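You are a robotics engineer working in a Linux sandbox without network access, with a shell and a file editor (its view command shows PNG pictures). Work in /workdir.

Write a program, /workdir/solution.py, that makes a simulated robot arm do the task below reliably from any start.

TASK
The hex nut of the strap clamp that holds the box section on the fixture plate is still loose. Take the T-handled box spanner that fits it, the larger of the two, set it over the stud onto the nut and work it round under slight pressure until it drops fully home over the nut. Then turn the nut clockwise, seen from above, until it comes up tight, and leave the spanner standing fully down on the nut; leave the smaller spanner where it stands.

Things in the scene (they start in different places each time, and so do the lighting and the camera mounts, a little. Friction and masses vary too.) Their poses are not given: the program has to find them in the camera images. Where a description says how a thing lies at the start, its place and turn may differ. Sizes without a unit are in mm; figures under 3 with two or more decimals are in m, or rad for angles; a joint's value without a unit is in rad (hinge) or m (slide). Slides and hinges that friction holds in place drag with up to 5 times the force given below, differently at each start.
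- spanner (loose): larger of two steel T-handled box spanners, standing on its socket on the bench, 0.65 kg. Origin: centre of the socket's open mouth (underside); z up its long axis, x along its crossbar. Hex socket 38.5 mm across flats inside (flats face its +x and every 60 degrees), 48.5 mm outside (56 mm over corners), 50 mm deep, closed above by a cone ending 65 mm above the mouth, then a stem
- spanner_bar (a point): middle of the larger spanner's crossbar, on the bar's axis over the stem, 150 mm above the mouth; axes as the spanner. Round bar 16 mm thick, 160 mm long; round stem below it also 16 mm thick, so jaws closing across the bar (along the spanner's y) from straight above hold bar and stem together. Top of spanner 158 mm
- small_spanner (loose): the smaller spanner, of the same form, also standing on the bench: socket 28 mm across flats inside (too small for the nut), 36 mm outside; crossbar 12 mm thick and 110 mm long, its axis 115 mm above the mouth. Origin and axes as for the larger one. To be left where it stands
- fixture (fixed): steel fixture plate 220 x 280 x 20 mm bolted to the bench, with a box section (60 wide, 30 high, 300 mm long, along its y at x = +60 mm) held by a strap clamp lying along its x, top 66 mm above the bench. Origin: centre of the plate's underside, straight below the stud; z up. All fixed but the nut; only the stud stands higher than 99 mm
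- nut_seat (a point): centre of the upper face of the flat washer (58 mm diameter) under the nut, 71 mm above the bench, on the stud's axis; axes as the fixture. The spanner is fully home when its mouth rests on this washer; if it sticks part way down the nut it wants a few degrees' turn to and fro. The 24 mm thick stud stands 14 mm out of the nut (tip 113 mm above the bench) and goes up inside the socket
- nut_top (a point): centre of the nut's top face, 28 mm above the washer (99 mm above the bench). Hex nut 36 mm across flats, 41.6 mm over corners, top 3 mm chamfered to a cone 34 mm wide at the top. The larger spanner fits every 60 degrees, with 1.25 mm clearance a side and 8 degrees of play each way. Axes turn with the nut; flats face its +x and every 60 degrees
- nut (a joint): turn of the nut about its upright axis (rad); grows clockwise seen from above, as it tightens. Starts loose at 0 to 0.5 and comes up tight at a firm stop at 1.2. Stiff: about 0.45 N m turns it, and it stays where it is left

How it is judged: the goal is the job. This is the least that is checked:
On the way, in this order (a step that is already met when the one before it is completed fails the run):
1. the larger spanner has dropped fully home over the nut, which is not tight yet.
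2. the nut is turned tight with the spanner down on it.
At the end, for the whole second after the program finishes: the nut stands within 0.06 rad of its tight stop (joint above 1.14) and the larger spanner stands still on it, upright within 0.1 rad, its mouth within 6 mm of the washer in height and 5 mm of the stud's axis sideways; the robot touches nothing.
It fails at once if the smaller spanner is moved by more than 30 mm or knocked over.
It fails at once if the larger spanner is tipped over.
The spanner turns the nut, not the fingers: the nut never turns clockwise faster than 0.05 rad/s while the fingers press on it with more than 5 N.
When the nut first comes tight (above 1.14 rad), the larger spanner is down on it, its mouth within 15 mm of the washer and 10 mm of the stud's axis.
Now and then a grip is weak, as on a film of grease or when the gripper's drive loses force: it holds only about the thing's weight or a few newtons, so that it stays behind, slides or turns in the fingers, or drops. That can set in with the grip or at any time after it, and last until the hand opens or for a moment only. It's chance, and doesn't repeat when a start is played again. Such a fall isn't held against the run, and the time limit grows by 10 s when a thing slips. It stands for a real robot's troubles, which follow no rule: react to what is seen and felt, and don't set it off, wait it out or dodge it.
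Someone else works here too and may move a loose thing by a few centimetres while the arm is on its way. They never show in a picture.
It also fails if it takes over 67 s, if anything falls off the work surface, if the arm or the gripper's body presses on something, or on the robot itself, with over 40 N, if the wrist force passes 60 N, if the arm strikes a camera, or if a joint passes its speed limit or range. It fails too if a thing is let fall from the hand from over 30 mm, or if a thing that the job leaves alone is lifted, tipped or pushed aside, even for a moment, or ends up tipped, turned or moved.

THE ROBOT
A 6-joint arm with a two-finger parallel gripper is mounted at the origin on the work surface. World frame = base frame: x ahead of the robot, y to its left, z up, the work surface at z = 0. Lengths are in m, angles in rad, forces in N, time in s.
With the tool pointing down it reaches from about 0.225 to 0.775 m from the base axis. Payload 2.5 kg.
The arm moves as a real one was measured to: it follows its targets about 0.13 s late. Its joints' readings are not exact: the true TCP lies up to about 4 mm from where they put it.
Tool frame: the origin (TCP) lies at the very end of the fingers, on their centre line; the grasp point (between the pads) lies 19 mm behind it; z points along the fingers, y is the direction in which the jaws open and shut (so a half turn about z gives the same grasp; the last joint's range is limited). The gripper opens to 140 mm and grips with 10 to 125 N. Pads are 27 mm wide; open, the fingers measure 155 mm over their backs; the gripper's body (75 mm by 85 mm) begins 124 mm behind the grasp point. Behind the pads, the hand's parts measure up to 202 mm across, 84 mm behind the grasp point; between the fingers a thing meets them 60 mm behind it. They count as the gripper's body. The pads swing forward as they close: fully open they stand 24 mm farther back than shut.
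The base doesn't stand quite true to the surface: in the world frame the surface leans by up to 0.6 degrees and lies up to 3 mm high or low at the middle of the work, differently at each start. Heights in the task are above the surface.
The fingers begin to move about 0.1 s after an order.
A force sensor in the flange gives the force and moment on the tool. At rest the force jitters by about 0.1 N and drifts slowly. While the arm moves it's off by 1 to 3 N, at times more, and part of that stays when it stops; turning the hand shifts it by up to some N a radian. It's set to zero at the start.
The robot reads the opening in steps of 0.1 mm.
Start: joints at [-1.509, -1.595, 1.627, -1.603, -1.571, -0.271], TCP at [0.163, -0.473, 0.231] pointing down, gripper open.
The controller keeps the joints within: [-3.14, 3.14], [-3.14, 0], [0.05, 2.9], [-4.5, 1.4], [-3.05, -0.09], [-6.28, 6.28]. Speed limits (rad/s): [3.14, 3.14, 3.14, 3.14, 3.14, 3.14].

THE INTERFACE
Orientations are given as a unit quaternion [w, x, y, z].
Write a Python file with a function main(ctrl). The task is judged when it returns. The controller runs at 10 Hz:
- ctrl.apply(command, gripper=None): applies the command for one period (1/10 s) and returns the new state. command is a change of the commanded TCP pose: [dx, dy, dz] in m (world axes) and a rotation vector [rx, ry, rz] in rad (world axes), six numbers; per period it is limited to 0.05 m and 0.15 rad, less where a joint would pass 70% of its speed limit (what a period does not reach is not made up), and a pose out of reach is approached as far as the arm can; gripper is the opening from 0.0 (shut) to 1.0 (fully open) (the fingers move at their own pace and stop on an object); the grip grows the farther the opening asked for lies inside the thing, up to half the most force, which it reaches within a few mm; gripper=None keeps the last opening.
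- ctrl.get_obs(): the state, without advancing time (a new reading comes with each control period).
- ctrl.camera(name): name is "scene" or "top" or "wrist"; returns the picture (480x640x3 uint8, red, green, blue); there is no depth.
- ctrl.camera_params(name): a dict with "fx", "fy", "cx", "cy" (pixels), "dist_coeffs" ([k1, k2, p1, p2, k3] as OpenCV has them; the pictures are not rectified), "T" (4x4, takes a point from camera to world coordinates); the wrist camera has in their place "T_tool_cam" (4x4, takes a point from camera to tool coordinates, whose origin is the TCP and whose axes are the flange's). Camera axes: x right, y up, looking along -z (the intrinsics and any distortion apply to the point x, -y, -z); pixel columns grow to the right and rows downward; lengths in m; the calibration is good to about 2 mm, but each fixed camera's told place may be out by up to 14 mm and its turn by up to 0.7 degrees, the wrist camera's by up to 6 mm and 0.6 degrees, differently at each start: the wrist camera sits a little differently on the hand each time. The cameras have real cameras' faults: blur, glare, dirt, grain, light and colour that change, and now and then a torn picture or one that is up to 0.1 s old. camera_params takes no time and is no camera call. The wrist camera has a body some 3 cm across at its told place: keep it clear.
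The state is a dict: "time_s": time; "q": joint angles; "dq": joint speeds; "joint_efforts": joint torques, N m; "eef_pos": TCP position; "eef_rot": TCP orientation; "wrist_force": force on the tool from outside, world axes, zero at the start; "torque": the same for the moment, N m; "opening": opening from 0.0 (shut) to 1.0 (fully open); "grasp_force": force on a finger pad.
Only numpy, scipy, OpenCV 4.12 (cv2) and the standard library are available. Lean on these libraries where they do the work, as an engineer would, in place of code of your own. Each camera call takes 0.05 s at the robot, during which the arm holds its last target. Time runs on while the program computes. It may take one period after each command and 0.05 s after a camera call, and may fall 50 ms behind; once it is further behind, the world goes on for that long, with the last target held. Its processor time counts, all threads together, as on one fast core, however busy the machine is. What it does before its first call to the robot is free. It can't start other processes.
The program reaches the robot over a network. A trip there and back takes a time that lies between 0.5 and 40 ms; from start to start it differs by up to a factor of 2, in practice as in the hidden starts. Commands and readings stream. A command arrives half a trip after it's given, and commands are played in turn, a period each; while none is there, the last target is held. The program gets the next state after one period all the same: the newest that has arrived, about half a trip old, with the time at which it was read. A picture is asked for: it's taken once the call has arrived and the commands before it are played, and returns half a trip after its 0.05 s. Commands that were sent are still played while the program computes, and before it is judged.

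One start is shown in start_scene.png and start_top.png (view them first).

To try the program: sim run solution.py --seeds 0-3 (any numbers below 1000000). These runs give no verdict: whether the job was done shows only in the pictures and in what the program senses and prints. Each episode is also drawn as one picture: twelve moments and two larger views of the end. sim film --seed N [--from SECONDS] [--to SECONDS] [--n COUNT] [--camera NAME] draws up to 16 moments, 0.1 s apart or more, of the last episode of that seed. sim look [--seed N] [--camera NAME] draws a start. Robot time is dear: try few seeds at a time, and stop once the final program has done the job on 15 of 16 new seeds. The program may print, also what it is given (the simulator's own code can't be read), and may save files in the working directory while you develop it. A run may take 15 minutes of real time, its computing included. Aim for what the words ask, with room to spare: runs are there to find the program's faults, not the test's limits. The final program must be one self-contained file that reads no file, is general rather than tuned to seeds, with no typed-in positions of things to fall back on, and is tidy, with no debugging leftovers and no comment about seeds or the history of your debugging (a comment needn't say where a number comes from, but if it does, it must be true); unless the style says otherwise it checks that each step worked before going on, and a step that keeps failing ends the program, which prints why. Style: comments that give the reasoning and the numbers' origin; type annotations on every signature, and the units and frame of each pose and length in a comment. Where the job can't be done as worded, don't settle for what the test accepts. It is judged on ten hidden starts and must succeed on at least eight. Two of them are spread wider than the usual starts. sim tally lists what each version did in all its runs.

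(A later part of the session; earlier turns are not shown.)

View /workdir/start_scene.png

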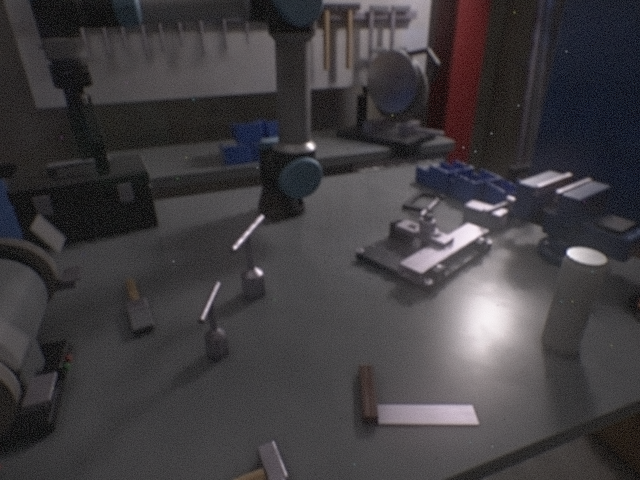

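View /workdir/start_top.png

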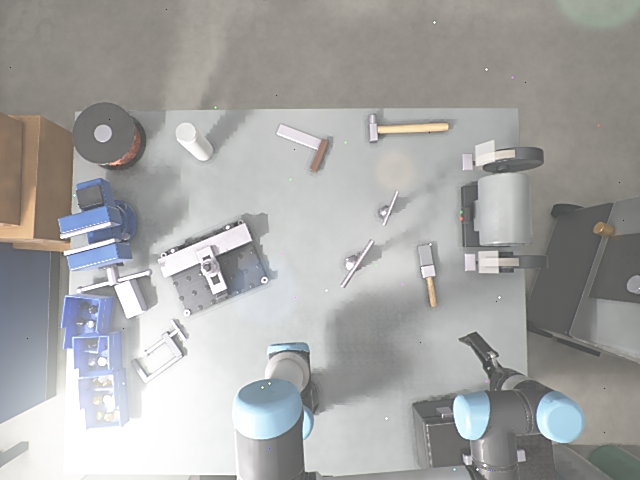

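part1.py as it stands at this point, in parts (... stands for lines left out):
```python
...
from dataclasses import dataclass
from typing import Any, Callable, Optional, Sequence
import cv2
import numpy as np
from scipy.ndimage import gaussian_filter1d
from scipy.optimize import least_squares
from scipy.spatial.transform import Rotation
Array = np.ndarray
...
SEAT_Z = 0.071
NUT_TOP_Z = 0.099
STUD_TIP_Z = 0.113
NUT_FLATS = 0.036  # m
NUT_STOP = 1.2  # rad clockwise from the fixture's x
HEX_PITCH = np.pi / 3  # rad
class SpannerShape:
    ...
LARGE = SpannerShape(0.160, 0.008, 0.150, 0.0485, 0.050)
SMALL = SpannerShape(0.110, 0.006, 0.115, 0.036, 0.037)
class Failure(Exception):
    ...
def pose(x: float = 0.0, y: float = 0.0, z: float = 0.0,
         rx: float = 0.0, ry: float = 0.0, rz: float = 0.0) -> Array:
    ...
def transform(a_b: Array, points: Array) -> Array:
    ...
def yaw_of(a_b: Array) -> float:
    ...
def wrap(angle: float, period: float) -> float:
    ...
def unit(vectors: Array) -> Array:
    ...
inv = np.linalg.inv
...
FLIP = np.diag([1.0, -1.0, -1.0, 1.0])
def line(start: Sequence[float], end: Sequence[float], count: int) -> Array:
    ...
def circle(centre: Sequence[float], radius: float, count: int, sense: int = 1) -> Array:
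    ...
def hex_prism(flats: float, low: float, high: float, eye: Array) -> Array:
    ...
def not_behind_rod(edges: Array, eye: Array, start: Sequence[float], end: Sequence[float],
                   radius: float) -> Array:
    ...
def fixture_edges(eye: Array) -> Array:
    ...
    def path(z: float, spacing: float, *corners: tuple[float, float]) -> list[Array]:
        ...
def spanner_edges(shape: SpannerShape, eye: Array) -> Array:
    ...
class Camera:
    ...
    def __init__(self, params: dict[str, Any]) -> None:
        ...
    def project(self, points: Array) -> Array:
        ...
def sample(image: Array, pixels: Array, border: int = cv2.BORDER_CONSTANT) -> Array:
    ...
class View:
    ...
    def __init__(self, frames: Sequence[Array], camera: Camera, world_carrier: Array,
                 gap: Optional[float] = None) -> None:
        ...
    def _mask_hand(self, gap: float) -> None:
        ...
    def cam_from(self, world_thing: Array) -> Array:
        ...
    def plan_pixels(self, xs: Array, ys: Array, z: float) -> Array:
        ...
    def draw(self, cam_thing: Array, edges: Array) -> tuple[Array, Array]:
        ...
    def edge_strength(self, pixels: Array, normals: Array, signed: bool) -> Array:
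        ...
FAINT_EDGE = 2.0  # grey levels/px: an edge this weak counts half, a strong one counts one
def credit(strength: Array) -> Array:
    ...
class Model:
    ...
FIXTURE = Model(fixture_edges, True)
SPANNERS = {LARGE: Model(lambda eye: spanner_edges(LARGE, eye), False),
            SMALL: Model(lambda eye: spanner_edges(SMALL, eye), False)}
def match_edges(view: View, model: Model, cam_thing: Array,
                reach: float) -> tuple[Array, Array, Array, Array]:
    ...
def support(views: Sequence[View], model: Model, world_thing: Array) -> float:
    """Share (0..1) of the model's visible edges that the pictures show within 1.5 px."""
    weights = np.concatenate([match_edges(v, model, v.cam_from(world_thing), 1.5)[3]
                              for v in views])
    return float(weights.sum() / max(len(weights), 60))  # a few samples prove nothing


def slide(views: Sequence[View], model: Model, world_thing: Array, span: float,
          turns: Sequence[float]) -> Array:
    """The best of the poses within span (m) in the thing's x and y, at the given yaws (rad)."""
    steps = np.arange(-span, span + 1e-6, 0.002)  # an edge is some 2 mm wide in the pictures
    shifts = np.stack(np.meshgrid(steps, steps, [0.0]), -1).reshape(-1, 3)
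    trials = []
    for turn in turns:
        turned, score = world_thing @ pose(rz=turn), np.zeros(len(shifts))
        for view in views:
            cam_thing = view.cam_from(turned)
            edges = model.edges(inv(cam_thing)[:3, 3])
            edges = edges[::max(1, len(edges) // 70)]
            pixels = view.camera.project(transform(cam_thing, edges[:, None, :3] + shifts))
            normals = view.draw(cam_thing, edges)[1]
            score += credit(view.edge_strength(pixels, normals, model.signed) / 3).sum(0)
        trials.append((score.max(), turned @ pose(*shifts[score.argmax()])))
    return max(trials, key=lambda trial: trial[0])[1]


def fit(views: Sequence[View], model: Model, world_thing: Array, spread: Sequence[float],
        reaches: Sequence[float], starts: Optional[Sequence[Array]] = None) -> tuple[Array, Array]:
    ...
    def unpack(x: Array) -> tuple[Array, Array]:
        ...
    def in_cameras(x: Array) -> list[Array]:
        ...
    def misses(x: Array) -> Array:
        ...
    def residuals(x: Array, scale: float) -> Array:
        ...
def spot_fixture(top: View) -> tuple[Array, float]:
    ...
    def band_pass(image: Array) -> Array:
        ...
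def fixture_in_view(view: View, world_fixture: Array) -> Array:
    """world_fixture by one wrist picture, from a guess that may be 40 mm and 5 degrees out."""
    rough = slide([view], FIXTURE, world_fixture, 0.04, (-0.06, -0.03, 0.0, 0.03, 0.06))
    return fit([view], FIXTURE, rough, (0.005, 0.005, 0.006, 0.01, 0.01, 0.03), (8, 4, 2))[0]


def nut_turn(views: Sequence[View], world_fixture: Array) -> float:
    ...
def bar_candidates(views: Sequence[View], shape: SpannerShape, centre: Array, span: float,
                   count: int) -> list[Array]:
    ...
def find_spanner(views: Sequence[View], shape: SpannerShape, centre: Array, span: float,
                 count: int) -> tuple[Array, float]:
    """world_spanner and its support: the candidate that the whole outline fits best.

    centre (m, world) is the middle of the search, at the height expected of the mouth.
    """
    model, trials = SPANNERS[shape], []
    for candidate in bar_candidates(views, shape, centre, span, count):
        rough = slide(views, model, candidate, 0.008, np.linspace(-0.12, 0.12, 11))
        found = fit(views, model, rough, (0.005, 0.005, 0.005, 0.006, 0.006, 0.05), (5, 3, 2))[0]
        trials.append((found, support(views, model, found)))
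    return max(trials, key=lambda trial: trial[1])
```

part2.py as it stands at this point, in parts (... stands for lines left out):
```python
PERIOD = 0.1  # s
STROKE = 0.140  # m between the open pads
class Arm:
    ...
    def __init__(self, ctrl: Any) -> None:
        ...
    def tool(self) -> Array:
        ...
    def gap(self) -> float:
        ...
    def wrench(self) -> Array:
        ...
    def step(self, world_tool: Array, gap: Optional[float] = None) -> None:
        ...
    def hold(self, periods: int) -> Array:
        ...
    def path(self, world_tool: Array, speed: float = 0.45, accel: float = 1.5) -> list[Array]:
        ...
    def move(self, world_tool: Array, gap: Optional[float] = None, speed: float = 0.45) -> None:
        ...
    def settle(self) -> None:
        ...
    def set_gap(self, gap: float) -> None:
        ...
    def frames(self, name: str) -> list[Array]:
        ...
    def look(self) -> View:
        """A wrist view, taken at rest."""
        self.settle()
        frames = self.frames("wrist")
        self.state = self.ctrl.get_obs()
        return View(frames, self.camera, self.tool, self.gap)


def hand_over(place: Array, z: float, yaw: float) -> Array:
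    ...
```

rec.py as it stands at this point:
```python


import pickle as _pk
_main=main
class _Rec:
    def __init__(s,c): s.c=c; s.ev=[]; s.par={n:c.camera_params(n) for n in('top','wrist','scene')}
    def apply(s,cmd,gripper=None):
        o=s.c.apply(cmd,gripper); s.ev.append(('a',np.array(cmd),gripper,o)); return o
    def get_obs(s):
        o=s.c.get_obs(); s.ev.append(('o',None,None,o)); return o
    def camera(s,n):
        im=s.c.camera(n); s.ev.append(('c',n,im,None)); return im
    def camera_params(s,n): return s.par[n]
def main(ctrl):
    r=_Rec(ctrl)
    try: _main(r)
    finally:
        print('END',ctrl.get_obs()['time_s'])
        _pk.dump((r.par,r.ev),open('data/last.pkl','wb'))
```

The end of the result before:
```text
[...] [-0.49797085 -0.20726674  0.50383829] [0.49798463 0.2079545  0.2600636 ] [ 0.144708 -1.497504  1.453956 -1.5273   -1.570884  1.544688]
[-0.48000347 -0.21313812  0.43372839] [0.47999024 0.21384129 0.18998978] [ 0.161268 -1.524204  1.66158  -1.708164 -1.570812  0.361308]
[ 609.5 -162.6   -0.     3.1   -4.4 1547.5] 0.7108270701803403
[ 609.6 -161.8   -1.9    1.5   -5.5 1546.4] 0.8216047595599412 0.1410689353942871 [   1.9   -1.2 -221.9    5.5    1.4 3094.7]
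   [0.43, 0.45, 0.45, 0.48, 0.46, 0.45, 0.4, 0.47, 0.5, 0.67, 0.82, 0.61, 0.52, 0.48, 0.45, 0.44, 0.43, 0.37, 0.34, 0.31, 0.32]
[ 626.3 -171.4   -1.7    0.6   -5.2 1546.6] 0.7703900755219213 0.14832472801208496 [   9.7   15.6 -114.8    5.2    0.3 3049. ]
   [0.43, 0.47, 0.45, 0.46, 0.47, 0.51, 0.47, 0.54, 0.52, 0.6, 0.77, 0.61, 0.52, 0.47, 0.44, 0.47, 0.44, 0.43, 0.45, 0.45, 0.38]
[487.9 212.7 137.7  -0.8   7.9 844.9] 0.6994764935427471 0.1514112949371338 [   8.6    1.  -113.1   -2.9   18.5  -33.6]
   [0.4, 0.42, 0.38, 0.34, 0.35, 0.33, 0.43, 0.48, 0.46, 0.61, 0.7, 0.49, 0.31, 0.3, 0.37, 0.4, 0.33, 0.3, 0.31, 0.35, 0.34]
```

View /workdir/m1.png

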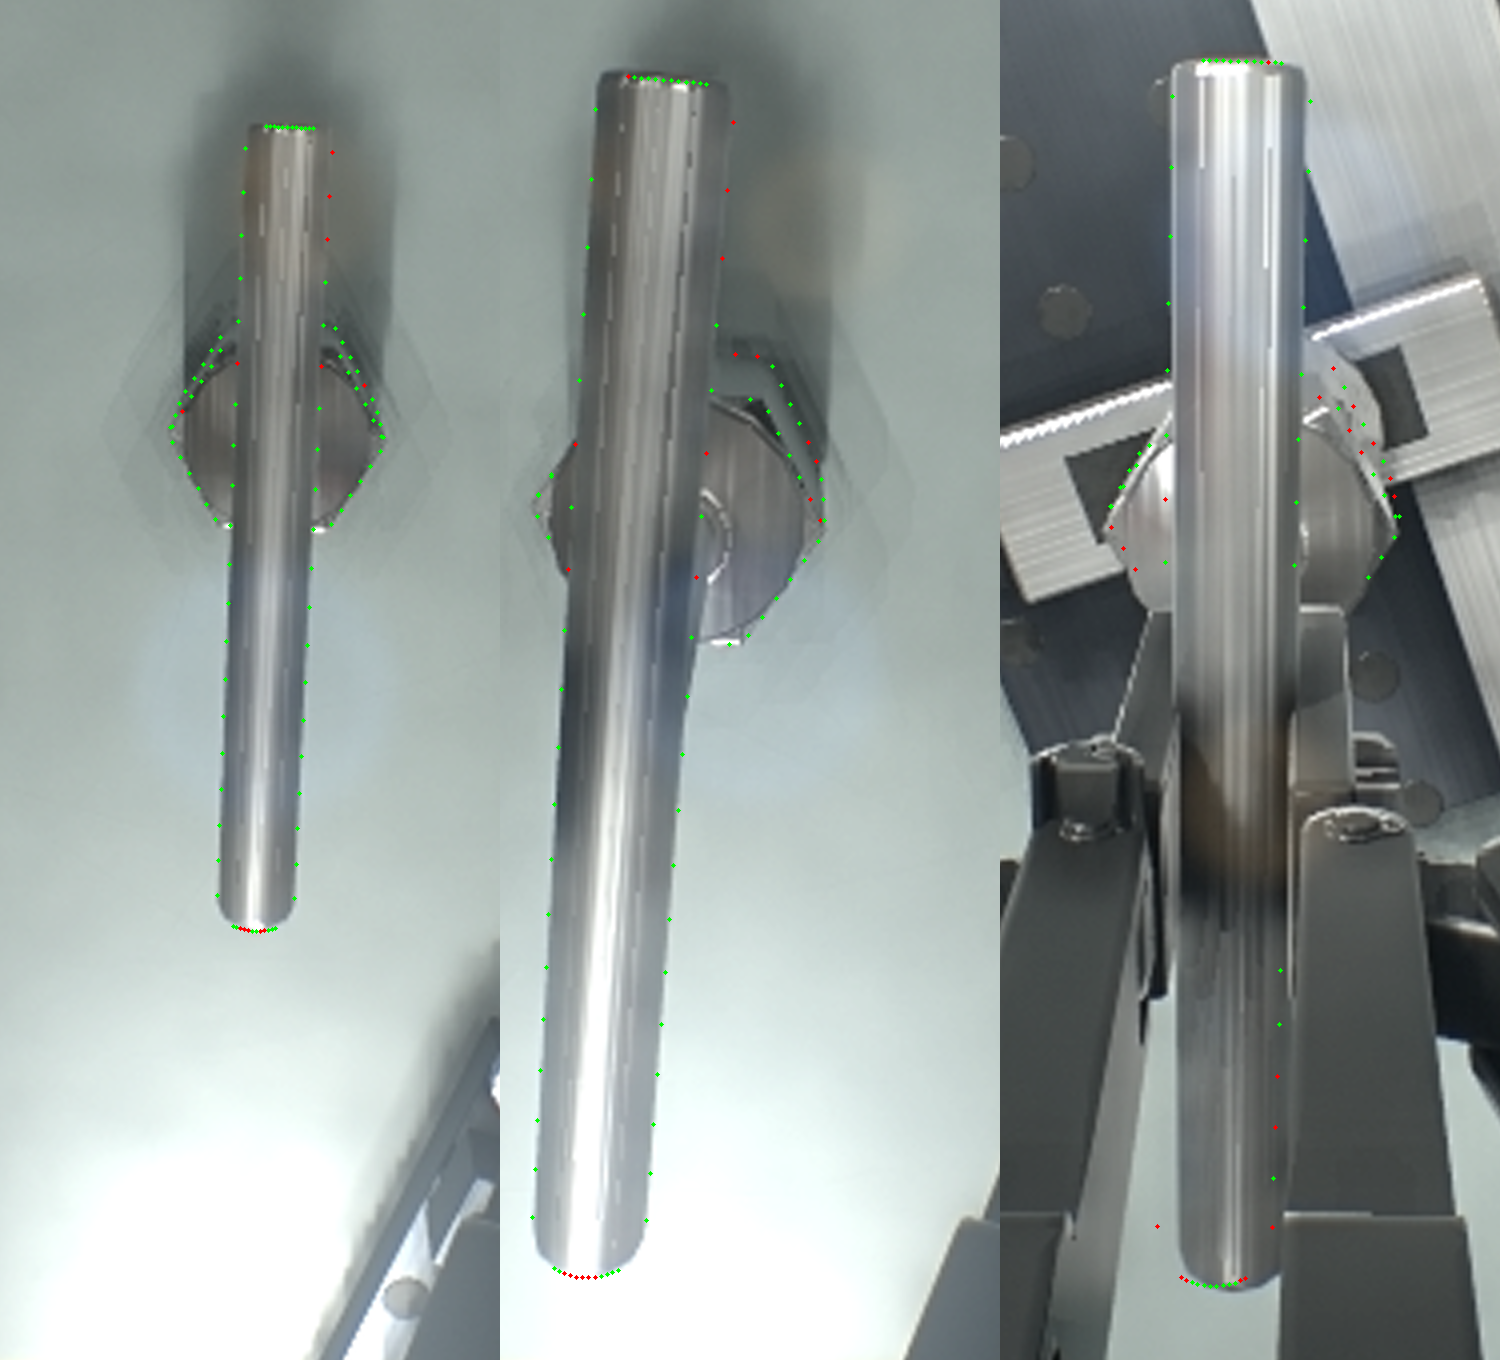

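```bash
cd /workdir; python3 - <<'E'
s=open('part1.py').read()
a=s.index("def slide("); b=s.index("def fit(")
s=s[:a]+'''def grid(x: float, y: float, z: float) -> Array:
    """All shifts (m) up to the given ones either way, 2 mm apart: about an edge's width."""
    axes = [np.arange(-span, span + 1e-6, 0.002) for span in (x, y, z)]
    return np.stack(np.meshgrid(*axes), -1).reshape(-1, 3)


def yawed(world_thing: Array, most: float) -> list[Array]:
    """The pose turned about its own z by up to most (rad) either way, 0.025 rad apart."""
    return [world_thing @ pose(rz=turn) for turn in np.arange(-most, most + 1e-6, 0.025)]


def slide(views: Sequence[View], model: Model, guesses: Sequence[Array], shifts: Array) -> Array:
    """The best world pose among the guesses, each tried at all shifts (m, the thing's frame)."""
    trials = []
    for guess in guesses:
        score = np.zeros(len(shifts))
        for view in views:
            cam_thing = view.cam_from(guess)
            edges = model.edges(inv(cam_thing)[:3, 3])
            edges = edges[::max(1, len(edges) // 70)]
            pixels = view.camera.project(transform(cam_thing, edges[:, None, :3] + shifts))
            normals = view.draw(cam_thing, edges)[1]
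            score += credit(view.edge_strength(pixels, normals, model.signed) / 3).mean(0)
        trials.append((score.max(), guess @ pose(*shifts[score.argmax()])))
    return max(trials, key=lambda trial: trial[0])[1]


'''+s[b:]
s=s.replace("world_fixture, 0.04, (-0.06, -0.03, 0.0, 0.03, 0.06))","yawed(world_fixture, 0.05), grid(0.04, 0.04, 0))")
s=s.replace("candidate, 0.008, np.linspace(-0.12, 0.12, 11))","yawed(candidate, 0.125), grid(0.012, 0.008, 0))")
s+='''

def spanner_in_hand(view: View, tool_spanner: Array) -> tuple[Array, float]:
    """tool_spanner as a wrist picture shows it, and its support, given what it was before.

    Flat jaws leave the spanner only three ways to slip: along its bar, along its stem, and
    swinging about the line between the pads. A slip is believed if it fits clearly better.
    """
    model, before = SPANNERS[LARGE], view.world_carrier @ tool_spanner
    bar = pose(z=LARGE.bar_z)
    swings = [before @ bar @ pose(ry=swing) @ inv(bar) for swing in np.linspace(-0.12, 0.12, 13)]
    slipped = slide([view], model, swings, grid(0.012, 0, 0.04))
    trials = []
    for start, freedom in ((before, 1), (slipped, 3)):
        spread = (0.001 * freedom, 0.0002, 0.001 * freedom, 0.001, 0.005 * freedom, 0.002)
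        found = fit([view], model, start, spread, (3, 2))[0]
        trials.append((inv(view.world_carrier) @ found, support([view], model, found)))
    return trials[1] if trials[1][1] > trials[0][1] + 0.06 else trials[0]
'''
open('part1.py','w').write(s)
s=open('part2.py').read()
s=s.replace("        return View(frames, self.camera, self.tool, self.gap)","        # Shut fingers are masked as if a little apart, to leave the held bar's edges clear.\n        return View(frames, self.camera, self.tool, max(self.gap, 0.022))")
open('part2.py','w').write(s)
E
cat > part3.py <<'E'


# ---------------------------------------------------------------------------- the job

SEEN = 0.58  # least support to believe a fit: true ones score about 0.7 to 0.85, others under 0.55
WEIGHT = 0.65 * 9.81  # N, the larger spanner
# The TCP's height above the mouth (m). Deep puts 30 mm of stem between the pads as well as the
# bar; shallow keeps the fingertips above the smaller spanner, whose top is at 121 mm.
DEEP_GRIP, SHALLOW_GRIP = 0.112, 0.129
# World heights of the TCP (m). Empty, it clears the larger spanner's 158 mm. Carrying, a spanner
# that has slid to the fingertips still clears the stud and the smaller spanner.
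EMPTY_Z, CARRY_Z = 0.21, 0.28
PLAY = np.radians(8)  # rad the spanner turns either way before it drives the nut
PRESS = 9.0  # N on the socket's mouth: the spanner's weight and a little more
# Arm and grip measured about 10 N/mm stiff downwards. With two periods' lag the force loop
# stays calm if it takes out under a third of the error in a period.
PRESS_GAIN = 3e-5  # m per N and period
# Sideways loads are read from the moment, which is much steadier than the force.
YIELD_GAIN = 1.2e-4  # m per N m and period
YIELD_DEADBAND = 0.15  # N m


class Setback(Exception):
    """A step went wrong in a way that a fresh grip may mend; the message says how."""


class Job:
    """The steps of the task, and what has been learnt about the scene so far."""

    def __init__(self, ctrl: Any) -> None:
        self.arm = Arm(ctrl)
        self.top = Camera(ctrl.camera_params("top"))
        self.fixture = np.eye(4)  # world_fixture
        self.nut = 0.0  # the nut's joint value (rad)
        self.spanner = np.eye(4)  # world_spanner where it last stood
        self.small: Optional[Array] = None  # the smaller spanner's world pose, if seen
        self.held = np.eye(4)  # tool_spanner
        self.held_gap = 0.0  # m between the pads in a sound grip
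        self.tare = np.zeros(6)  # the wrench with the spanner hanging free
        # The mouth's commanded x, y, z (m) and yaw (rad) in the fixture frame, over the stud.
        self.aim = np.zeros(4)

    # ------------------------------------------------------------------------ looking

    def survey(self, bearing: float) -> View:
        """A wide wrist view from high over the middle of the reach, at a world bearing (rad)."""
        self.arm.move(pose(rz=bearing) @ pose(0.54, 0, 0.40, rz=-0.9) @ FLIP, STROKE)
        return self.arm.look()

    def locate(self) -> None:
        """Find fixture, nut and spanners."""
        self.fixture, score = spot_fixture(View(self.arm.frames("top"), self.top, np.eye(4)))
        if score < 0.3:
            raise Failure("the top camera does not show the fixture")
        # These are taken on the way, but read once the camera's mount has been measured.
        views = [self.survey(bearing) for bearing in (-0.62, -0.25)]
        self.measure_fixture()
        self.search_bench(views)

    def measure_fixture(self) -> None:
        """Fit the fixture and the wrist camera's mount together.

        As the hand turns over the stud an error of the mount turns with it and the fixture does
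        not, which tells them apart. The stud is so placed in the arm's own, slightly wrong,
        coordinates, at the very posture in which the spanner will be set on it.
        """
        arm, views, starts = self.arm, [], []
        for yaw, z in ((-1.4, 0.26), (-0.2, 0.20), (1.0, EMPTY_Z), (0.4, 0.26), (-0.8, EMPTY_Z)):
            arm.move(hand_over(self.fixture, z, yaw))
            view = arm.look()
            found = fixture_in_view(view, self.fixture)
            dbg('fixview', six(found), support([view], FIXTURE, found))
            if support([view], FIXTURE, found) > SEEN:  # else glare has washed it out
                self.fixture = pose(*found[:2, 3], rz=yaw_of(found))
                views.append(view)
                starts.append(found)
            if len(views) == 3:
                break
        if len(views) < 2:
            raise Failure("the wrist camera cannot make out the fixture")
        # The bench's height and lean and the mount's errors are about as the task bounds them.
        spread = [0.02, 0.02, 0.003, 0.006, 0.006, 0.1] + [0.004] * 3 + [0.007] * 3
        self.fixture, correction = fit(views, FIXTURE, self.fixture, spread, (2, 3, 2), starts)
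        arm.camera.mount = arm.camera.mount @ correction
        if support(views, FIXTURE, self.fixture) < SEEN:
            raise Failure("the wrist pictures of the fixture do not agree")
        self.nut = nut_turn(views, self.fixture)
        dbg('fixture', six(self.fixture), six(correction), support(views, FIXTURE, self.fixture), self.nut)

    def search_bench(self, views: list[View]) -> None:
        """Find the spanners in the last two wide views, taking more of them as long as needed."""
        for bearing in (None, 0.1, -0.2, -0.45, -0.8, 0.45, 0.75):
            if bearing is not None:
                views = views[-1:] + [self.survey(bearing)]
            centre = np.r_[np.mean([view.world_carrier[:2, 3] for view in views], 0), 0]
            self.spanner, score = find_spanner(views, LARGE, centre, 0.36, 8)
            dbg('large', six(self.spanner), score)
            if score > SEEN:
                small, score = find_spanner(views, SMALL, centre, 0.36, 6)
                dbg('small', six(small), score)
                self.small = small if score > SEEN else None
                return
        raise Failure("the larger spanner is not to be seen standing on the bench")

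    def sight_spanner(self) -> bool:
        """Search a fresh wrist picture round where the spanner was; true if it is found."""
        found, score = find_spanner([self.arm.look()], LARGE, self.spanner[:3, 3], 0.17, 3)
        dbg('sight', self.arm.state['time_s'], six(found), score)
        if score > SEEN:
            self.spanner = found
        return score > SEEN

    def measure_held(self) -> float:
        """Update the spanner's pose in the hand; returns how far its mouth has shifted (m)."""
        held, score = spanner_in_hand(self.arm.look(), self.held)
        dbg('held', self.arm.state['time_s'], six(FLIP @ held), score)
        self.check_grip()
        if score < 0.45:  # steel against steel shows few edges: keep to the last good sighting
            return 0.0
        shift = float(np.linalg.norm(held[:3, 3] - self.held[:3, 3]))
        self.held = held
        return shift

    def is_home(self, world_spanner: Array) -> bool:
        """Whether a spanner so placed stands upright on the washer."""
        placed = inv(self.fixture) @ world_spanner
        return bool(np.hypot(*placed[:2, 3]) < 0.005 and abs(placed[2, 3] - SEAT_Z) < 0.005
                    and placed[2, 2] > np.cos(0.07))

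    # ------------------------------------------------------------------------ gripping

    def grip_pose(self) -> Array:
        """world_tool to grip the spanner where it stands, by the shorter turn of the hand."""
        height = SHALLOW_GRIP
        if self.small is not None:
            half = SMALL.bar_length / 2
            bar = transform(inv(self.spanner) @ self.small, line((-half, 0, 0), (half, 0, 0), 12)[:, :3])
            # The closing fingers sweep 14 mm either way in x and 78 mm in y; 25 mm is to spare.
            if not np.any((abs(bar[:, 0]) < 0.039) & (abs(bar[:, 1]) < 0.103)):
                height = DEEP_GRIP
        if self.spanner[:2, 0] @ self.arm.target[:2, 0] < 0:
            self.spanner = self.spanner @ pose(rz=np.pi)
        return self.spanner @ pose(z=height) @ FLIP

    def grip(self) -> None:
        """Come down wide open round the bar, and shut only once it is seen between the pads."""
        arm = self.arm
        arm.move(self.grip_pose(), STROKE, speed=0.25)
        for _ in range(4):
            if not self.sight_spanner():
                raise Setback("the spanner is no longer under the hand")
            goal = self.grip_pose()
            error = inv(arm.target) @ goal
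            arm.move(goal, speed=0.1)
            if np.hypot(*error[:2, 3]) < 0.003 and abs(yaw_of(error)) < 0.03:
                break
        else:
            raise Setback("the spanner does not stay in one place")
        arm.step(goal, 0.03)
        self.tare = arm.hold(4) - [0, 0, WEIGHT, 0, 0, 0]
        arm.set_gap(0.0)
        self.held, self.held_gap = inv(goal) @ self.spanner, arm.gap
        dbg('grip', arm.state['time_s'], six(FLIP @ self.held), arm.gap, arm.state['grasp_force'])
        if abs(arm.gap - 2 * LARGE.bar_radius) > 0.004:
            raise Setback(f"the fingers stopped {1000 * arm.gap:.0f} mm apart, not on the bar")

    def check_grip(self) -> None:
        """Raise if the fingers have shut further than the bar allows."""
        if self.arm.gap < self.held_gap - 0.004:
            raise Setback("the spanner has slipped out of the fingers")

    def haul(self, world_tool: Array, speed: float) -> None:
        """Move gently with the spanner (peak speed in m/s), minding the grip."""
        for waypoint in self.arm.path(world_tool, speed, accel=0.7):
            self.arm.step(waypoint)
            self.check_grip()

    def lift(self) -> None:
        """Raise the spanner 8 mm, make sure by its weight that it came, and go on up."""
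        arm = self.arm
        gripped = arm.target
        self.haul(pose(z=0.008) @ gripped, 0.05)
        slid = self.measure_held()
        missing = (arm.hold(1) - self.tare)[2]
        dbg('lift', slid, missing)
        if missing > WEIGHT / 2 or slid > 0.005:
            arm.move(gripped, speed=0.03)
            raise Setback("the spanner stayed behind")
        self.haul(pose(z=CARRY_Z - arm.target[2, 3]) @ arm.target, 0.3)

    # ------------------------------------------------------------------------ on the nut

    def aimed_tool(self, offset: Sequence[float] = (0, 0, 0, 0)) -> Array:
        """world_tool that puts the mouth at self.aim plus an offset of the same form."""
        x, y, z, yaw = self.aim + offset
        return self.fixture @ pose(x, y, z, rz=yaw) @ inv(self.held)

    def placed(self) -> Array:
        """fixture_spanner of the held spanner, by the arm's readings."""
        return inv(self.fixture) @ self.arm.tool @ self.held

    def bring_over_stud(self) -> None:
        """Hold the socket 12 mm over the stud's tip, with its flats in line with the nut's."""
        arm, yaw = self.arm, yaw_of(self.placed())
        self.aim = np.array([0, 0, STUD_TIP_Z + 0.012, yaw + wrap(-self.nut - yaw, HEX_PITCH)])
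        above = self.aimed_tool()
        above[2, 3] = CARRY_Z
        self.haul(above, 0.35)
        self.measure_held()
        self.haul(self.aimed_tool(), 0.1)
        arm.settle()
        self.tare = arm.hold(2)

    def comply(self, sink: float, offset: Sequence[float] = (0, 0, 0, 0)) -> Array:
        """For one period press down lightly and give way sideways; returns the contact wrench.

        sink is the way down (m) in a period while nothing is touched.
        """
        load = self.arm.wrench - self.tare
        self.aim[2] += -sink if load[2] < 3.0 else max(PRESS_GAIN * (load[2] - PRESS), -sink)
        # A push on the socket's side and one on its rim both tilt the moment such that
        # z x moment points the way to the nut's centre.
        way = self.fixture[:3, :3].T @ np.cross([0, 0, 1], load[3:])
        give = np.clip(YIELD_GAIN * (np.linalg.norm(way) - YIELD_DEADBAND), 0, 0.0005)
        self.aim[:2] += give * unit(way)[:2]
        self.aim[2] = max(self.aim[2], SEAT_Z - 0.008)  # in a weak grip the hand would slide on
        self.arm.step(self.aimed_tool(offset))
        self.check_grip()
        load = self.arm.wrench - self.tare
        trace(self, load)
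        if np.linalg.norm(load[:3]) > 40.0:
            raise Setback("the spanner has jammed")
        return load

    def work_down(self) -> bool:
        """Lower the socket; where it is held up, work it to and fro. True once it is home."""
        stuck, stuck_z = 0, np.inf
        while stuck < 60:
            z = self.placed()[2, 3]
            # Slowly wherever the mouth is due to meet the nut's top or the washer.
            slow = abs(self.aim[2] - NUT_TOP_Z + 0.002) < 0.005 or self.aim[2] < SEAT_Z + 0.003
            sink = 0.0006 if slow or stuck else 0.0013
            # The swing grows from the socket's play to half a flat, the circling to 2 mm.
            swing = min(0.05 + 0.011 * stuck, HEX_PITCH / 2)
            radius = min(0.00006 * stuck, 0.002) if z > NUT_TOP_Z - 0.006 else 0.0
            load = self.comply(sink, radius * np.array([np.cos(0.7 * stuck), np.sin(0.7 * stuck), 0, 0]))
            if z < stuck_z - 0.002:
                stuck, stuck_z = 0, np.inf
            if not stuck and load[2] > PRESS / 2:
                stuck, stuck_z, middle, sense = 1, z, self.aim[3], 1
            if stuck:
                stuck += 1
                # It turns back before it drives the nut, which takes 0.45 N m or more.
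                if sense * (self.aim[3] - middle) > swing or sense * load[5] < -0.3:
                    sense = -sense
                self.aim[3] += sense * (0.025 + 0.08 * swing)
                if stuck > 8 and abs(z - SEAT_Z) < 0.004 and load[2] > PRESS / 2:
                    return True
            if z < SEAT_Z - 0.006:
                return False
        return False

    def seat(self) -> None:
        """Get the spanner home, as told by touch and confirmed by a picture."""
        for _ in range(3):
            felt = self.work_down()
            self.measure_held()
            dbg('seat', felt, six(self.placed()))
            if self.is_home(self.arm.tool @ self.held):
                return
            self.haul(pose(z=CARRY_Z - self.arm.target[2, 3]) @ self.arm.target, 0.08)
            self.bring_over_stud()
        raise Failure("the spanner will not go down over the nut")

    def tighten(self) -> None:
        """Turn clockwise until the torque climbs well above the nut's drag."""
        arm = self.arm
        # From here on the hand keeps its lean and turns about the stud.
        placed = inv(self.fixture) @ arm.target @ self.held
        self.aim = np.r_[placed[:3, 3], yaw_of(placed)]
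        self.held = inv(arm.target) @ self.fixture @ pose(*self.aim[:3], rz=self.aim[3])
        start = self.aim[3] + wrap(-self.nut - self.aim[3], HEX_PITCH)
        due = start - PLAY - (NUT_STOP - self.nut)
        drags = []
        dbg('due', due)
        while self.aim[3] > due - 0.7:
            near = self.aim[3] < due + 0.08
            self.aim[3] -= 0.012 if near else 0.035
            torque = self.comply(0.0003)[5]
            if torque > 0.25:
                drags.append(torque)
            if torque > 4.0 or (len(drags) > 8 and torque > np.median(drags) + 1.5) or arm.gap > self.held_gap + 0.004:
                break
        for _ in range(3):
            self.comply(0.0003)
        for _ in range(20):
            self.aim[3] += 0.02
            if self.comply(0.0003)[5] < 0.2:
                break
        self.due = due

    def let_go(self) -> None:
        """Open the hand and draw it up clear of the bar."""
        self.spanner = self.arm.tool @ self.held
        self.arm.set_gap(0.08)
        self.arm.move(pose(z=0.075) @ self.arm.target, STROKE, speed=0.2)

    def run(self) -> None:
        """Do the whole job."""
        self.locate()
        self.arm.move(hand_over(self.spanner, EMPTY_Z, yaw_of(self.grip_pose())))
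        self.sight_spanner()
        self.grip()
        self.lift()
        self.bring_over_stud()
        self.seat()
        self.tighten()
        self.let_go()
        self.sight_spanner()
        dbg('final', six(inv(self.fixture) @ self.spanner), wrap(yaw_of(inv(self.fixture) @ self.spanner) - self.due, HEX_PITCH))


def main(ctrl: Any) -> None:
    """Do the job, or print why it could not be done."""
    cv2.setNumThreads(1)  # processor time counts over all threads
    try:
        Job(ctrl).run()
    except (Failure, Setback) as failure:
        print(f"Stopped: {failure}.")
E
cat >> rec.py <<'E'
_TR=[]
def six(T): return np.round(1000*np.r_[T[:3,3],Rotation.from_matrix(T[:3,:3]).as_euler('XYZ')],1)
np.set_printoptions(suppress=True,linewidth=200,precision=2)
def dbg(*a):
    s=' '.join(str(round(x,3) if isinstance(x,float) else x) for x in a); print(s); _TR.append(s)
def trace(j,load):
    st=j.arm.state; _TR.append(f"{st['time_s']:.1f} {np.round(j.aim*1000,1)} {six(j.placed())[[0,1,2,5]]} {load} {j.arm.gap*1000:.1f} {st['grasp_force']:.0f}")
E
sed -i "s|        print('END'|        open('data/last.txt','w').write('\\\\n'.join(_TR)); print('END'|" rec.py
cat > go.sh <<'E'
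cat part1.py part2.py part3.py rec.py > dev.py
for s in "$@"; do sim run dev.py --seeds $s | grep -v '^1 run\|printed:'; mv data/last.pkl data/r$s.pkl; mv data/last.txt data/r$s.txt; done
E
bash go.sh 2; sed -n '/^lift/,$p' data/r2.txt
```

```text
seed 2: ran (37.17 s, 2.32 s of it while the program computed)
  peaks (forces smoothed over 0.04 s; joint_speed as a share of its limit): {'wrist_N': 7.34, 'joint_speed': 0.42}; upsets: ['spanner was moved 19 mm at 12.8 s']
    fixview [ 480.   213.9    2.7   14.6    0.  -364.8] 0.964
    fixview [ 476.4  205.6    2.7    7.7   -0.6 -364.6] 0.959
    fixview [ 482.5  198.9    2.7    6.3   -5.4 -364.7] 0.961
    fixture [ 484.3  206.7    0.9   11.1   -4.4 -366.4] [-1.  -6.2 -0.   3.7 -4.   0.7] 0.962 0.32
    large [ 609.5 -162.8   -0.3    2.1   -4.1 1547.8] 0.698
    small [ 454.5 -172.8   -2.9   -7.4  -10.5 2624.1] 0.678
    sight 12.358 [ 609.4 -161.9   -0.2   11.8   -6.7 1548. ] 0.863
    sight 13.683 [ 625.8 -171.8    0.2   11.5   -5.6 1548.9] 0.877
    sight 14.708 [ 626.3 -172.1   -1.5    9.1   -8.8 1548.1] 0.878
    grip 15.75 [   0.    0. -112.    0.    0.    0.] 0.014 61.728
    held 16.442 [   0.6    0.1 -112.1   -0.4   -3.    -0.9] 0.835
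    lift 0.001 -0.637
    held 20.1 [   0.6    0.2 -112.    -0.4   -2.5   -1.2] 0.874
    held 27.858 [   0.5    0.2 -112.1   -0.3   -2.    -0.3] 0.774
    seat True [   0.3   -0.4   71.2   -0.4   -0.4 1796.6]
    due 0.755
    sight 35.717 [483.  205.2  71.5   4.9  -1.2 388. ] 0.909
    final [ -0.6  -1.   70.7  -7.    0.8 754.4] -0.0
    END 35.8667
seed 2 drawn, picture: /workdir/pics/film_8_2.png
lift 0.001 -0.637
held 20.1 [   0.6    0.2 -112.    -0.4   -2.5   -1.2] 0.874
21.5 [   0.     0.   123.7 1774.6] [  -0.4   -0.3  124.4 1774.6] [-0.02 -0.29  0.5  -0.   -0.01 -0.01] 14.1 61
21.6 [   0.     0.   122.4 1774.6] [  -0.4   -0.2  123.5 1774.6] [-0.46 -0.92  0.09  0.01 -0.01 -0.01] 14.1 61
21.7 [   0.     0.   121.1 1774.6] [  -0.5   -0.2  122.3 1774.6] [-0.01 -1.06  0.81 -0.   -0.01 -0.01] 14.1 61
21.8 [   0.     0.   119.8 1774.6] [  -0.5   -0.2  121.  1774.6] [-0.24 -1.23  0.51  0.01 -0.02 -0.01] 14.1 61
21.9 [   0.     0.   118.5 1774.6] [  -0.4   -0.3  119.7 1774.6] [ 0.54 -2.32  0.48  0.01 -0.01 -0.03] 14.1 61
22.0 [   0.     0.   117.2 1774.6] [  -0.5   -0.3  118.4 1774.6] [ 0.3  -2.26  0.38  0.03  0.01 -0.02] 14.1 61
22.1 [   0.     0.   115.9 1774.6] [  -0.5   -0.3  117.1 1774.6] [ 0.89 -1.84  0.03  0.03 -0.   -0.02] 14.1 61
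22.2 [   0.     0.   114.6 1774.6] [  -0.5   -0.3  115.8 1774.6] [ 0.2  -0.73  0.99 -0.   -0.01 -0.  ] 14.1 61
22.3 [   0.     0.   113.3 1774.6] [  -0.4   -0.3  114.5 1774.5] [ 0.06 -1.    1.22 -0.   -0.02 -0.01] 14.1 61
22.4 [   0.     0.   112.  1774.6] [  -0.4   -0.3  113.2 1774.5] [ 0.52 -1.65  0.57  0.01 -0.02 -0.02] 14.1 61
22.5 [   0.     0.   110.7 1774.6] [  -0.5   -0.2  111.9 1774.6] [-0.5  -1.95  0.19  0.02 -0.01 -0.04] 14.1 61
22.6 [   0.     0.   109.4 1774.6] [  -0.4   -0.3  110.7 1774.5] [ 0.04 -2.38 -0.04  0.02  0.01 -0.03] 14.1 61
22.7 [   0.     0.   108.1 1774.6] [  -0.5   -0.3  109.3 1774.6] [-0.19 -1.77 -0.07  0.01 -0.01 -0.02] 14.1 61
22.8 [   0.     0.   106.8 1774.6] [  -0.4   -0.3  108.1 1774.5] [-0.31 -1.59  0.79  0.02 -0.01 -0.01] 14.1 61
22.9 [   0.     0.   105.5 1774.6] [  -0.4   -0.3  106.7 1774.5] [-0.07 -0.66  0.31  0.   -0.02 -0.03] 14.1 61
23.0 [   0.     0.   104.2 1774.6] [  -0.5   -0.3  105.4 1774.5] [-0.3  -0.98  0.59  0.01 -0.   -0.  ] 14.1 61
23.1 [   0.     0.   102.9 1774.6] [  -0.5   -0.2  104.1 1774.6] [-0.42 -1.09  0.73  0.   -0.01 -0.01] 14.1 61
23.2 [   0.     0.   101.6 1774.6] [  -0.5   -0.2  102.9 1774.6] [-0.29 -0.99  0.58  0.01 -0.03 -0.02] 14.1 61
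23.3 [   0.     0.   101.  1774.6] [  -0.4   -0.3  101.6 1774.5] [-0.32 -0.8   0.45 -0.   -0.02 -0.01] 14.1 61
23.4 [   0.     0.   100.4 1774.6] [  -0.5   -0.3  100.8 1774.6] [-0.47 -0.31  0.78 -0.01 -0.02  0.  ] 14.1 61
23.5 [   0.     0.    99.8 1774.6] [  -0.5   -0.3  100.1 1774.6] [-0.54 -1.26  0.85  0.   -0.03 -0.02] 14.1 61
23.6 [   0.     0.    99.2 1774.6] [  -0.5   -0.3   99.5 1774.7] [-0.32 -1.1   1.    0.   -0.02 -0.02] 14.1 61
23.7 [   0.     0.    98.6 1774.6] [  -0.5   -0.3   98.9 1774.5] [-0.24 -0.68  0.73  0.   -0.01 -0.02] 14.1 61
23.8 [   0.     0.    98.  1774.6] [  -0.5   -0.3   98.3 1774.5] [-0.42 -1.1   0.93  0.02 -0.01 -0.02] 14.1 61
23.9 [   0.     0.    97.4 1774.6] [  -0.5   -0.3   97.7 1774.5] [-0.19 -1.53  1.38  0.02 -0.03 -0.01] 14.1 61
24.0 [   0.     0.    96.8 1774.6] [  -0.5   -0.2   97.1 1774.6] [-0.09 -1.05  1.17 -0.01 -0.1  -0.01] 14.1 61
24.1 [   0.     0.    96.2 1774.6] [  -0.3   -0.2   96.6 1774.6] [ 0.77 -1.04  2.05 -0.04 -0.3  -0.01] 14.1 61
24.2 [   0.     0.    95.6 1774.6] [  -0.2   -0.2   96.1 1774.5] [ 1.56 -0.74  1.76 -0.07 -0.41 -0.01] 14.1 61
24.3 [   0.     0.    95.  1774.6] [  -0.2   -0.2   95.4 1774.5] [ 1.39 -1.3   1.09 -0.06 -0.41 -0.01] 14.1 61
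24.4 [   0.1    0.    94.4 1774.6] [  -0.2   -0.2   94.8 1774.5] [ 1.22 -1.64  0.97 -0.05 -0.37 -0.02] 14.1 61
24.5 [   0.1    0.    93.8 1774.6] [  -0.2   -0.2   94.2 1774.6] [ 1.13 -1.52  1.09 -0.06 -0.34 -0.01] 14.1 61
24.6 [   0.1    0.    93.2 1774.6] [  -0.2   -0.2   93.6 1774.5] [ 1.08 -1.64  1.12 -0.05 -0.31 -0.02] 14.1 61
24.7 [   0.1    0.    92.6 1774.6] [  -0.1   -0.2   93.  1774.5] [ 1.05 -2.03  1.07 -0.04 -0.3  -0.02] 14.1 61
24.8 [   0.2    0.    92.  1774.6] [  -0.1   -0.2   92.4 1774.5] [ 0.58 -1.36  0.94 -0.05 -0.29 -0.01] 14.1 61
24.9 [   0.2    0.    91.4 1774.6] [  -0.2   -0.2   91.8 1774.5] [ 0.85 -1.76  1.47 -0.03 -0.28 -0.03] 14.1 61
25.0 [   0.2    0.    90.1 1774.6] [  -0.1   -0.2   91.1 1774.6] [ 0.71 -1.6   1.19 -0.04 -0.26 -0.02] 14.1 61
25.1 [   0.2    0.    88.8 1774.6] [  -0.1   -0.2   90.1 1774.5] [ 0.58 -1.28  0.17 -0.06 -0.24 -0.02] 14.1 61
25.2 [   0.2    0.    87.5 1774.6] [  -0.1   -0.2   88.8 1774.4] [ 0.94 -1.11 -0.26 -0.05 -0.22 -0.02] 14.1 61
25.3 [   0.2    0.    86.2 1774.6] [  -0.1   -0.2   87.5 1774.5] [ 0.39 -1.27 -0.36 -0.04 -0.21 -0.01] 14.1 61
25.4 [   0.2    0.1   84.9 1774.6] [  -0.1   -0.2   86.2 1774.6] [-0.02 -1.19  0.25 -0.06 -0.25 -0.01] 14.1 61
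25.5 [   0.3    0.1   83.6 1774.6] [  -0.1   -0.2   84.9 1774.5] [-0.9  -1.1   1.05 -0.05 -0.23 -0.02] 14.1 61
25.6 [   0.3    0.1   82.3 1774.6] [  -0.1   -0.2   83.6 1774.5] [ 0.29 -1.53  1.32 -0.05 -0.24 -0.01] 14.1 61
25.7 [   0.3    0.1   81.  1774.6] [  -0.1   -0.2   82.3 1774.6] [ 0.49 -1.65  0.87 -0.06 -0.22 -0.03] 14.1 61
25.8 [   0.3    0.1   79.7 1774.6] [  -0.1   -0.2   81.  1774.5] [ 0.31 -1.48  0.96 -0.08 -0.22 -0.  ] 14.1 61
25.9 [   0.3    0.1   78.4 1774.6] [  -0.    -0.2   79.7 1774.5] [ 0.66 -1.43  0.78 -0.07 -0.22 -0.02] 14.1 61
26.0 [   0.3    0.1   77.1 1774.6] [  -0.1   -0.2   78.4 1774.5] [ 0.96 -1.72  0.81 -0.07 -0.21 -0.  ] 14.1 61
26.1 [   0.3    0.1   75.8 1774.6] [  -0.1   -0.2   77.1 1774.5] [ 0.72 -1.67  0.91 -0.07 -0.19 -0.  ] 14.1 61
26.2 [   0.3    0.1   74.5 1774.6] [  -0.    -0.2   75.8 1774.6] [ 0.23 -2.11  0.7  -0.09 -0.22 -0.02] 14.1 61
26.3 [   0.3    0.1   73.2 1774.6] [  -0.    -0.2   74.5 1774.6] [-0.15 -1.75  0.08 -0.07 -0.2  -0.02] 14.1 61
26.4 [   0.3    0.1   72.6 1774.6] [   0.    -0.3   73.3 1774.5] [-0.14 -1.75  0.16 -0.08 -0.23 -0.03] 14.1 61
26.5 [   0.3    0.1   72.  1774.6] [  -0.    -0.2   72.4 1774.5] [ 0.51 -1.68  0.   -0.09 -0.2  -0.02] 14.1 61
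26.6 [   0.4    0.1   71.4 1774.6] [  -0.    -0.2   71.8 1774.6] [ 0.13 -2.45 -0.21 -0.08 -0.2  -0.03] 14.1 61
26.7 [   0.4    0.1   70.8 1774.6] [   0.2   -0.2   71.4 1774.5] [-1.36 -3.23  6.53 -0.29  0.28 -0.02] 14.1 62
26.8 [   0.4    0.    70.7 1803.6] [   0.4   -0.1   71.3 1777.8] [-2.62 -3.41 12.16 -0.42  0.73 -0.05] 14.1 62
26.9 [   0.3   -0.    70.8 1834.3] [   0.6   -0.1   71.2 1796.8] [-2.23 -3.28 12.35 -0.41  0.57 -0.11] 14.1 62
27.0 [   0.3   -0.1   70.9 1866. ] [   0.6   -0.1   71.2 1824.4] [-2.39 -2.86 10.76 -0.36  0.42 -0.07] 14.1 62
27.1 [   0.2   -0.1   71.  1898.5] [   0.5   -0.1   71.3 1854.9] [-1.36 -2.15  9.68 -0.33  0.29 -0.08] 14.1 62
27.2 [   0.2   -0.2   71.  1865.1] [   0.5   -0.2   71.3 1879.6] [-0.8  -2.33  9.52 -0.32  0.26 -0.08] 14.1 62
27.3 [   0.2   -0.2   71.  1830.8] [   0.4   -0.2   71.2 1868.9] [-1.67 -2.35  9.5  -0.27  0.39  0.03] 14.1 62
27.4 [   0.2   -0.2   71.  1795.7] [   0.3   -0.2   71.2 1840.9] [-2.45 -1.49  8.62 -0.19  0.38  0.05] 14.1 62
held 27.858 [   0.5    0.2 -112.1   -0.3   -2.    -0.3] 0.774
seat True [   0.3   -0.4   71.2   -0.4   -0.4 1796.6]
due 0.755
28.0 [   0.2   -0.4   71.  1761.5] [   0.3   -0.4   71.2 1792.6] [-0.57 -1.59  9.13 -0.16  0.3   0.06] 14.1 62
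28.1 [   0.2   -0.4   71.  1726.5] [   0.3   -0.4   71.2 1769.7] [-0.74 -1.84  9.2  -0.15  0.27  0.06] 14.1 62
28.2 [   0.2   -0.4   71.  1691.5] [   0.3   -0.4   71.2 1738. ] [-0.55 -2.27  9.57 -0.16  0.24  0.05] 14.1 62
28.3 [   0.2   -0.4   71.  1656.5] [   0.3   -0.5   71.2 1703.7] [-0.97 -2.16  9.48 -0.14  0.22  0.05] 14.1 62
28.4 [   0.2   -0.5   71.  1621.5] [   0.3   -0.5   71.2 1668.9] [ 0.09 -1.8   8.85 -0.14  0.23  0.04] 14.1 62
28.5 [   0.2   -0.5   71.  1586.5] [   0.2   -0.5   71.2 1634. ] [-0.44 -2.08  8.68 -0.13  0.27  0.04] 14.1 62
28.6 [   0.1   -0.5   71.  1551.5] [   0.3   -0.5   71.2 1599.2] [-0.42 -1.94  8.86 -0.26  0.29  0.36] 14.1 63
28.7 [   0.1   -0.5   71.  1516.5] [   0.2   -0.5   71.2 1564.8] [ 0.35 -2.47  9.2  -0.39  0.32  1.06] 14.1 67
28.8 [   0.1   -0.5   71.  1481.5] [   0.2   -0.6   71.2 1530. ] [-0.07 -2.15  9.65 -0.36  0.33  1.04] 14.1 67
28.9 [   0.1   -0.6   71.  1446.5] [   0.2   -0.6   71.2 1495. ] [-0.95 -1.15  8.33 -0.33  0.32  1.03] 14.1 66
29.0 [   0.1   -0.6   71.  1411.5] [   0.1   -0.6   71.2 1460. ] [-0.8  -2.32  8.07 -0.28  0.28  1.02] 14.1 66
29.1 [   0.1   -0.6   71.  1376.5] [   0.1   -0.6   71.2 1425. ] [-0.37 -2.47  8.33 -0.25  0.3   1.02] 14.1 66
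29.2 [   0.1   -0.7   71.  1341.5] [   0.1   -0.6   71.1 1390. ] [-1.07 -2.89  9.63 -0.21  0.32  1.02] 14.1 66
29.3 [   0.    -0.7   71.  1306.5] [   0.1   -0.6   71.2 1355. ] [-0.25 -1.54  8.52 -0.19  0.31  1.03] 14.1 67
29.4 [   0.    -0.7   71.  1271.5] [   0.1   -0.7   71.2 1320. ] [-0.24 -1.69  9.31 -0.16  0.3   1.02] 14.1 66
29.5 [   0.    -0.7   71.  1236.5] [   0.1   -0.7   71.2 1285. ] [-0.22 -1.35  9.03 -0.11  0.3   1.01] 14.1 67
29.6 [   0.    -0.7   71.  1201.5] [   0.    -0.6   71.2 1250. ] [-0.53 -2.38  8.62 -0.07  0.28  1.03] 14.1 66
29.7 [  -0.    -0.8   71.  1166.5] [   0.    -0.7   71.2 1215.1] [-0.23 -0.49  9.54 -0.05  0.27  1.04] 14.1 67
29.8 [  -0.    -0.8   71.  1131.5] [   0.    -0.7   71.2 1180. ] [-0.31 -1.21  8.01 -0.01  0.27  1.02] 14.1 67
29.9 [  -0.    -0.8   70.9 1096.5] [  -0.    -0.6   71.2 1145.1] [-0.58 -2.29  8.37  0.04  0.26  1.02] 14.1 66
30.0 [  -0.    -0.8   70.9 1061.5] [  -0.    -0.6   71.2 1110.1] [-0.65 -2.    8.8   0.05  0.26  1.03] 14.1 67
30.1 [  -0.1   -0.8   70.9 1026.5] [  -0.1   -0.6   71.2 1075.1] [ 0.54 -1.24  8.97  0.07  0.29  1.03] 14.1 67
30.2 [ -0.1  -0.8  70.9 991.5] [  -0.    -0.6   71.2 1040.1] [-0.78  0.03  9.31  0.1   0.28  1.01] 14.1 67
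30.3 [ -0.1  -0.8  70.9 956.5] [  -0.    -0.6   71.2 1005.1] [ 0.23 -0.64  9.87  0.12  0.24  1.02] 14.1 67
30.4 [ -0.1  -0.8  71.  921.5] [ -0.1  -0.6  71.2 970.1] [ 0.39 -0.56  9.11  0.16  0.23  1.02] 14.1 66
30.5 [ -0.1  -0.8  71.  886.5] [ -0.1  -0.6  71.2 935.1] [ 0.03 -0.38  8.24  0.19  0.17  1.02] 14.1 66
30.6 [ -0.1  -0.8  70.9 851.5] [ -0.2  -0.6  71.2 900.1] [-0.19 -0.49  9.06  0.2   0.15  1.  ] 14.1 66
30.7 [ -0.1  -0.8  70.9 816.5] [ -0.1  -0.6  71.1 865.1] [ 1.07 -0.2   8.84  0.22  0.18  1.04] 14.1 67
30.8 [ -0.2  -0.8  70.9 804.5] [ -0.2  -0.5  71.1 832.7] [ 0.78 -0.63  8.92  0.24  0.15  1.01] 14.1 66
30.9 [ -0.2  -0.7  70.9 792.5] [ -0.1  -0.5  71.1 812.7] [ 0.71 -1.14  9.12  0.24  0.13  0.99] 14.1 66
31.0 [ -0.2  -0.7  70.9 780.5] [ -0.2  -0.5  71.2 798.6] [ 0.47 -1.05  8.72  0.25  0.12  1.  ] 14.1 66
31.1 [ -0.2  -0.7  70.9 768.5] [ -0.1  -0.5  71.2 786. ] [ 0.67 -0.66  8.23  0.25  0.12  1.  ] 14.1 66
31.2 [ -0.2  -0.7  70.9 756.5] [ -0.2  -0.5  71.1 774. ] [ 1.21 -0.84  8.54  0.25  0.11  0.98] 14.1 66
31.3 [ -0.2  -0.7  70.9 744.5] [ -0.3  -0.4  71.2 762. ] [ 1.48 -0.52  9.    0.22  0.14  1.  ] 14.1 66
31.4 [ -0.2  -0.7  70.9 732.5] [ -0.2  -0.4  71.2 749.9] [1.11 0.06 9.56 0.22 0.13 0.99] 14.1 66
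31.5 [ -0.2  -0.7  70.9 720.5] [ -0.2  -0.4  71.2 737.9] [1.41 0.46 8.43 0.23 0.13 1.01] 14.1 66
31.6 [ -0.3  -0.7  70.9 708.5] [ -0.2  -0.4  71.1 726. ] [ 1.25 -0.08  8.79  0.23  0.13  0.99] 14.1 66
31.7 [ -0.3  -0.7  70.9 696.5] [ -0.2  -0.5  71.2 713.8] [0.98 0.05 9.7  0.21 0.11 0.99] 14.1 66
31.8 [ -0.3  -0.7  70.9 684.5] [ -0.2  -0.4  71.2 701.8] [1.42 0.08 8.96 0.23 0.11 1.  ] 14.1 66
31.9 [ -0.3  -0.7  70.9 672.5] [ -0.2  -0.4  71.2 689.9] [0.88 0.22 9.13 0.24 0.09 1.04] 14.1 67
32.0 [ -0.3  -0.6  70.9 660.5] [ -0.2  -0.4  71.2 678.1] [0.38 0.3  8.95 0.21 0.09 1.25] 14.1 69
32.1 [ -0.3  -0.6  70.9 648.5] [ -0.2  -0.4  71.2 666.3] [ 0.72 -0.79  8.58  0.17  0.14  1.45] 14.1 71
32.2 [ -0.3  -0.6  70.9 636.5] [ -0.3  -0.4  71.2 654.5] [ 0.84 -0.47  9.58  0.12  0.19  1.66] 14.2 74
32.3 [ -0.3  -0.6  70.9 624.5] [ -0.3  -0.4  71.2 642.7] [ 1.49 -0.56  9.44  0.08  0.18  1.85] 14.2 77
32.4 [ -0.3  -0.6  70.9 612.5] [ -0.2  -0.4  71.2 630.8] [ 0.64 -1.22  9.41  0.06  0.13  2.  ] 14.2 80
32.5 [ -0.3  -0.6  70.9 600.5] [ -0.3  -0.4  71.2 619. ] [ 0.6  -1.05  9.98  0.03  0.06  2.15] 14.2 83
32.6 [ -0.3  -0.6  71.  588.5] [ -0.2  -0.4  71.3 607.1] [ 0.38 -2.06  9.82 -0.01  0.05  2.32] 14.2 87
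32.7 [ -0.3  -0.6  71.  576.5] [ -0.2  -0.4  71.2 595.3] [ 1.23 -0.96  9.53 -0.05 -0.01  2.52] 14.2 91
32.8 [ -0.3  -0.6  71.  564.5] [ -0.2  -0.4  71.3 583.4] [ 1.62 -0.98  8.68 -0.07 -0.05  2.68] 14.2 94
32.9 [ -0.3  -0.6  71.  564.5] [ -0.2  -0.4  71.3 572.8] [ 2.23 -1.48  8.66 -0.11 -0.17  2.78] 14.2 97
33.0 [ -0.3  -0.6  71.  564.5] [ -0.2  -0.4  71.2 568.8] [ 1.77 -1.38  8.7  -0.11 -0.11  2.88] 14.2 99
33.1 [ -0.3  -0.6  71.  564.5] [ -0.2  -0.4  71.3 567.8] [ 1.33 -1.64  9.37 -0.13 -0.06  2.91] 14.2 100
33.2 [ -0.3  -0.6  71.  584.5] [ -0.2  -0.4  71.3 569.7] [ 1.75 -1.85  8.22 -0.13 -0.11  2.85] 14.2 99
33.3 [ -0.3  -0.6  71.  604.5] [ -0.3  -0.4  71.2 582.5] [ 1.9  -0.86  8.42 -0.09 -0.07  2.59] 14.2 94
33.4 [ -0.3  -0.6  70.9 624.5] [ -0.2  -0.4  71.3 600.3] [ 1.56 -0.94  8.13 -0.03 -0.04  2.27] 14.2 88
33.5 [ -0.3  -0.6  70.9 644.5] [ -0.3  -0.4  71.2 619.7] [ 0.63 -1.01  8.62 -0.02 -0.01  2.06] 14.2 84
33.6 [ -0.3  -0.6  70.9 664.5] [ -0.3  -0.4  71.2 639.3] [ 1.24 -1.28  9.29  0.03  0.01  1.75] 14.2 78
33.7 [ -0.3  -0.6  70.9 684.5] [ -0.2  -0.4  71.2 659. ] [ 1.14 -1.64  8.84  0.1   0.03  1.43] 14.1 74
33.8 [ -0.3  -0.6  70.9 704.5] [ -0.2  -0.4  71.2 678.6] [ 1.23 -0.31  8.61  0.17  0.01  1.08] 14.1 70
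33.9 [ -0.3  -0.6  70.9 724.5] [ -0.2  -0.4  71.2 698.3] [ 0.58 -1.08  8.2   0.17  0.13  0.7 ] 14.1 66
34.0 [ -0.3  -0.6  70.9 744.5] [ -0.2  -0.4  71.2 717.8] [ 1.54 -0.79  8.41  0.23  0.06  0.18] 14.1 63
sight 35.717 [483.  205.2  71.5   4.9  -1.2 388. ] 0.909
final [ -0.6  -1.   70.7  -7.    0.8 754.4] -0.0
```

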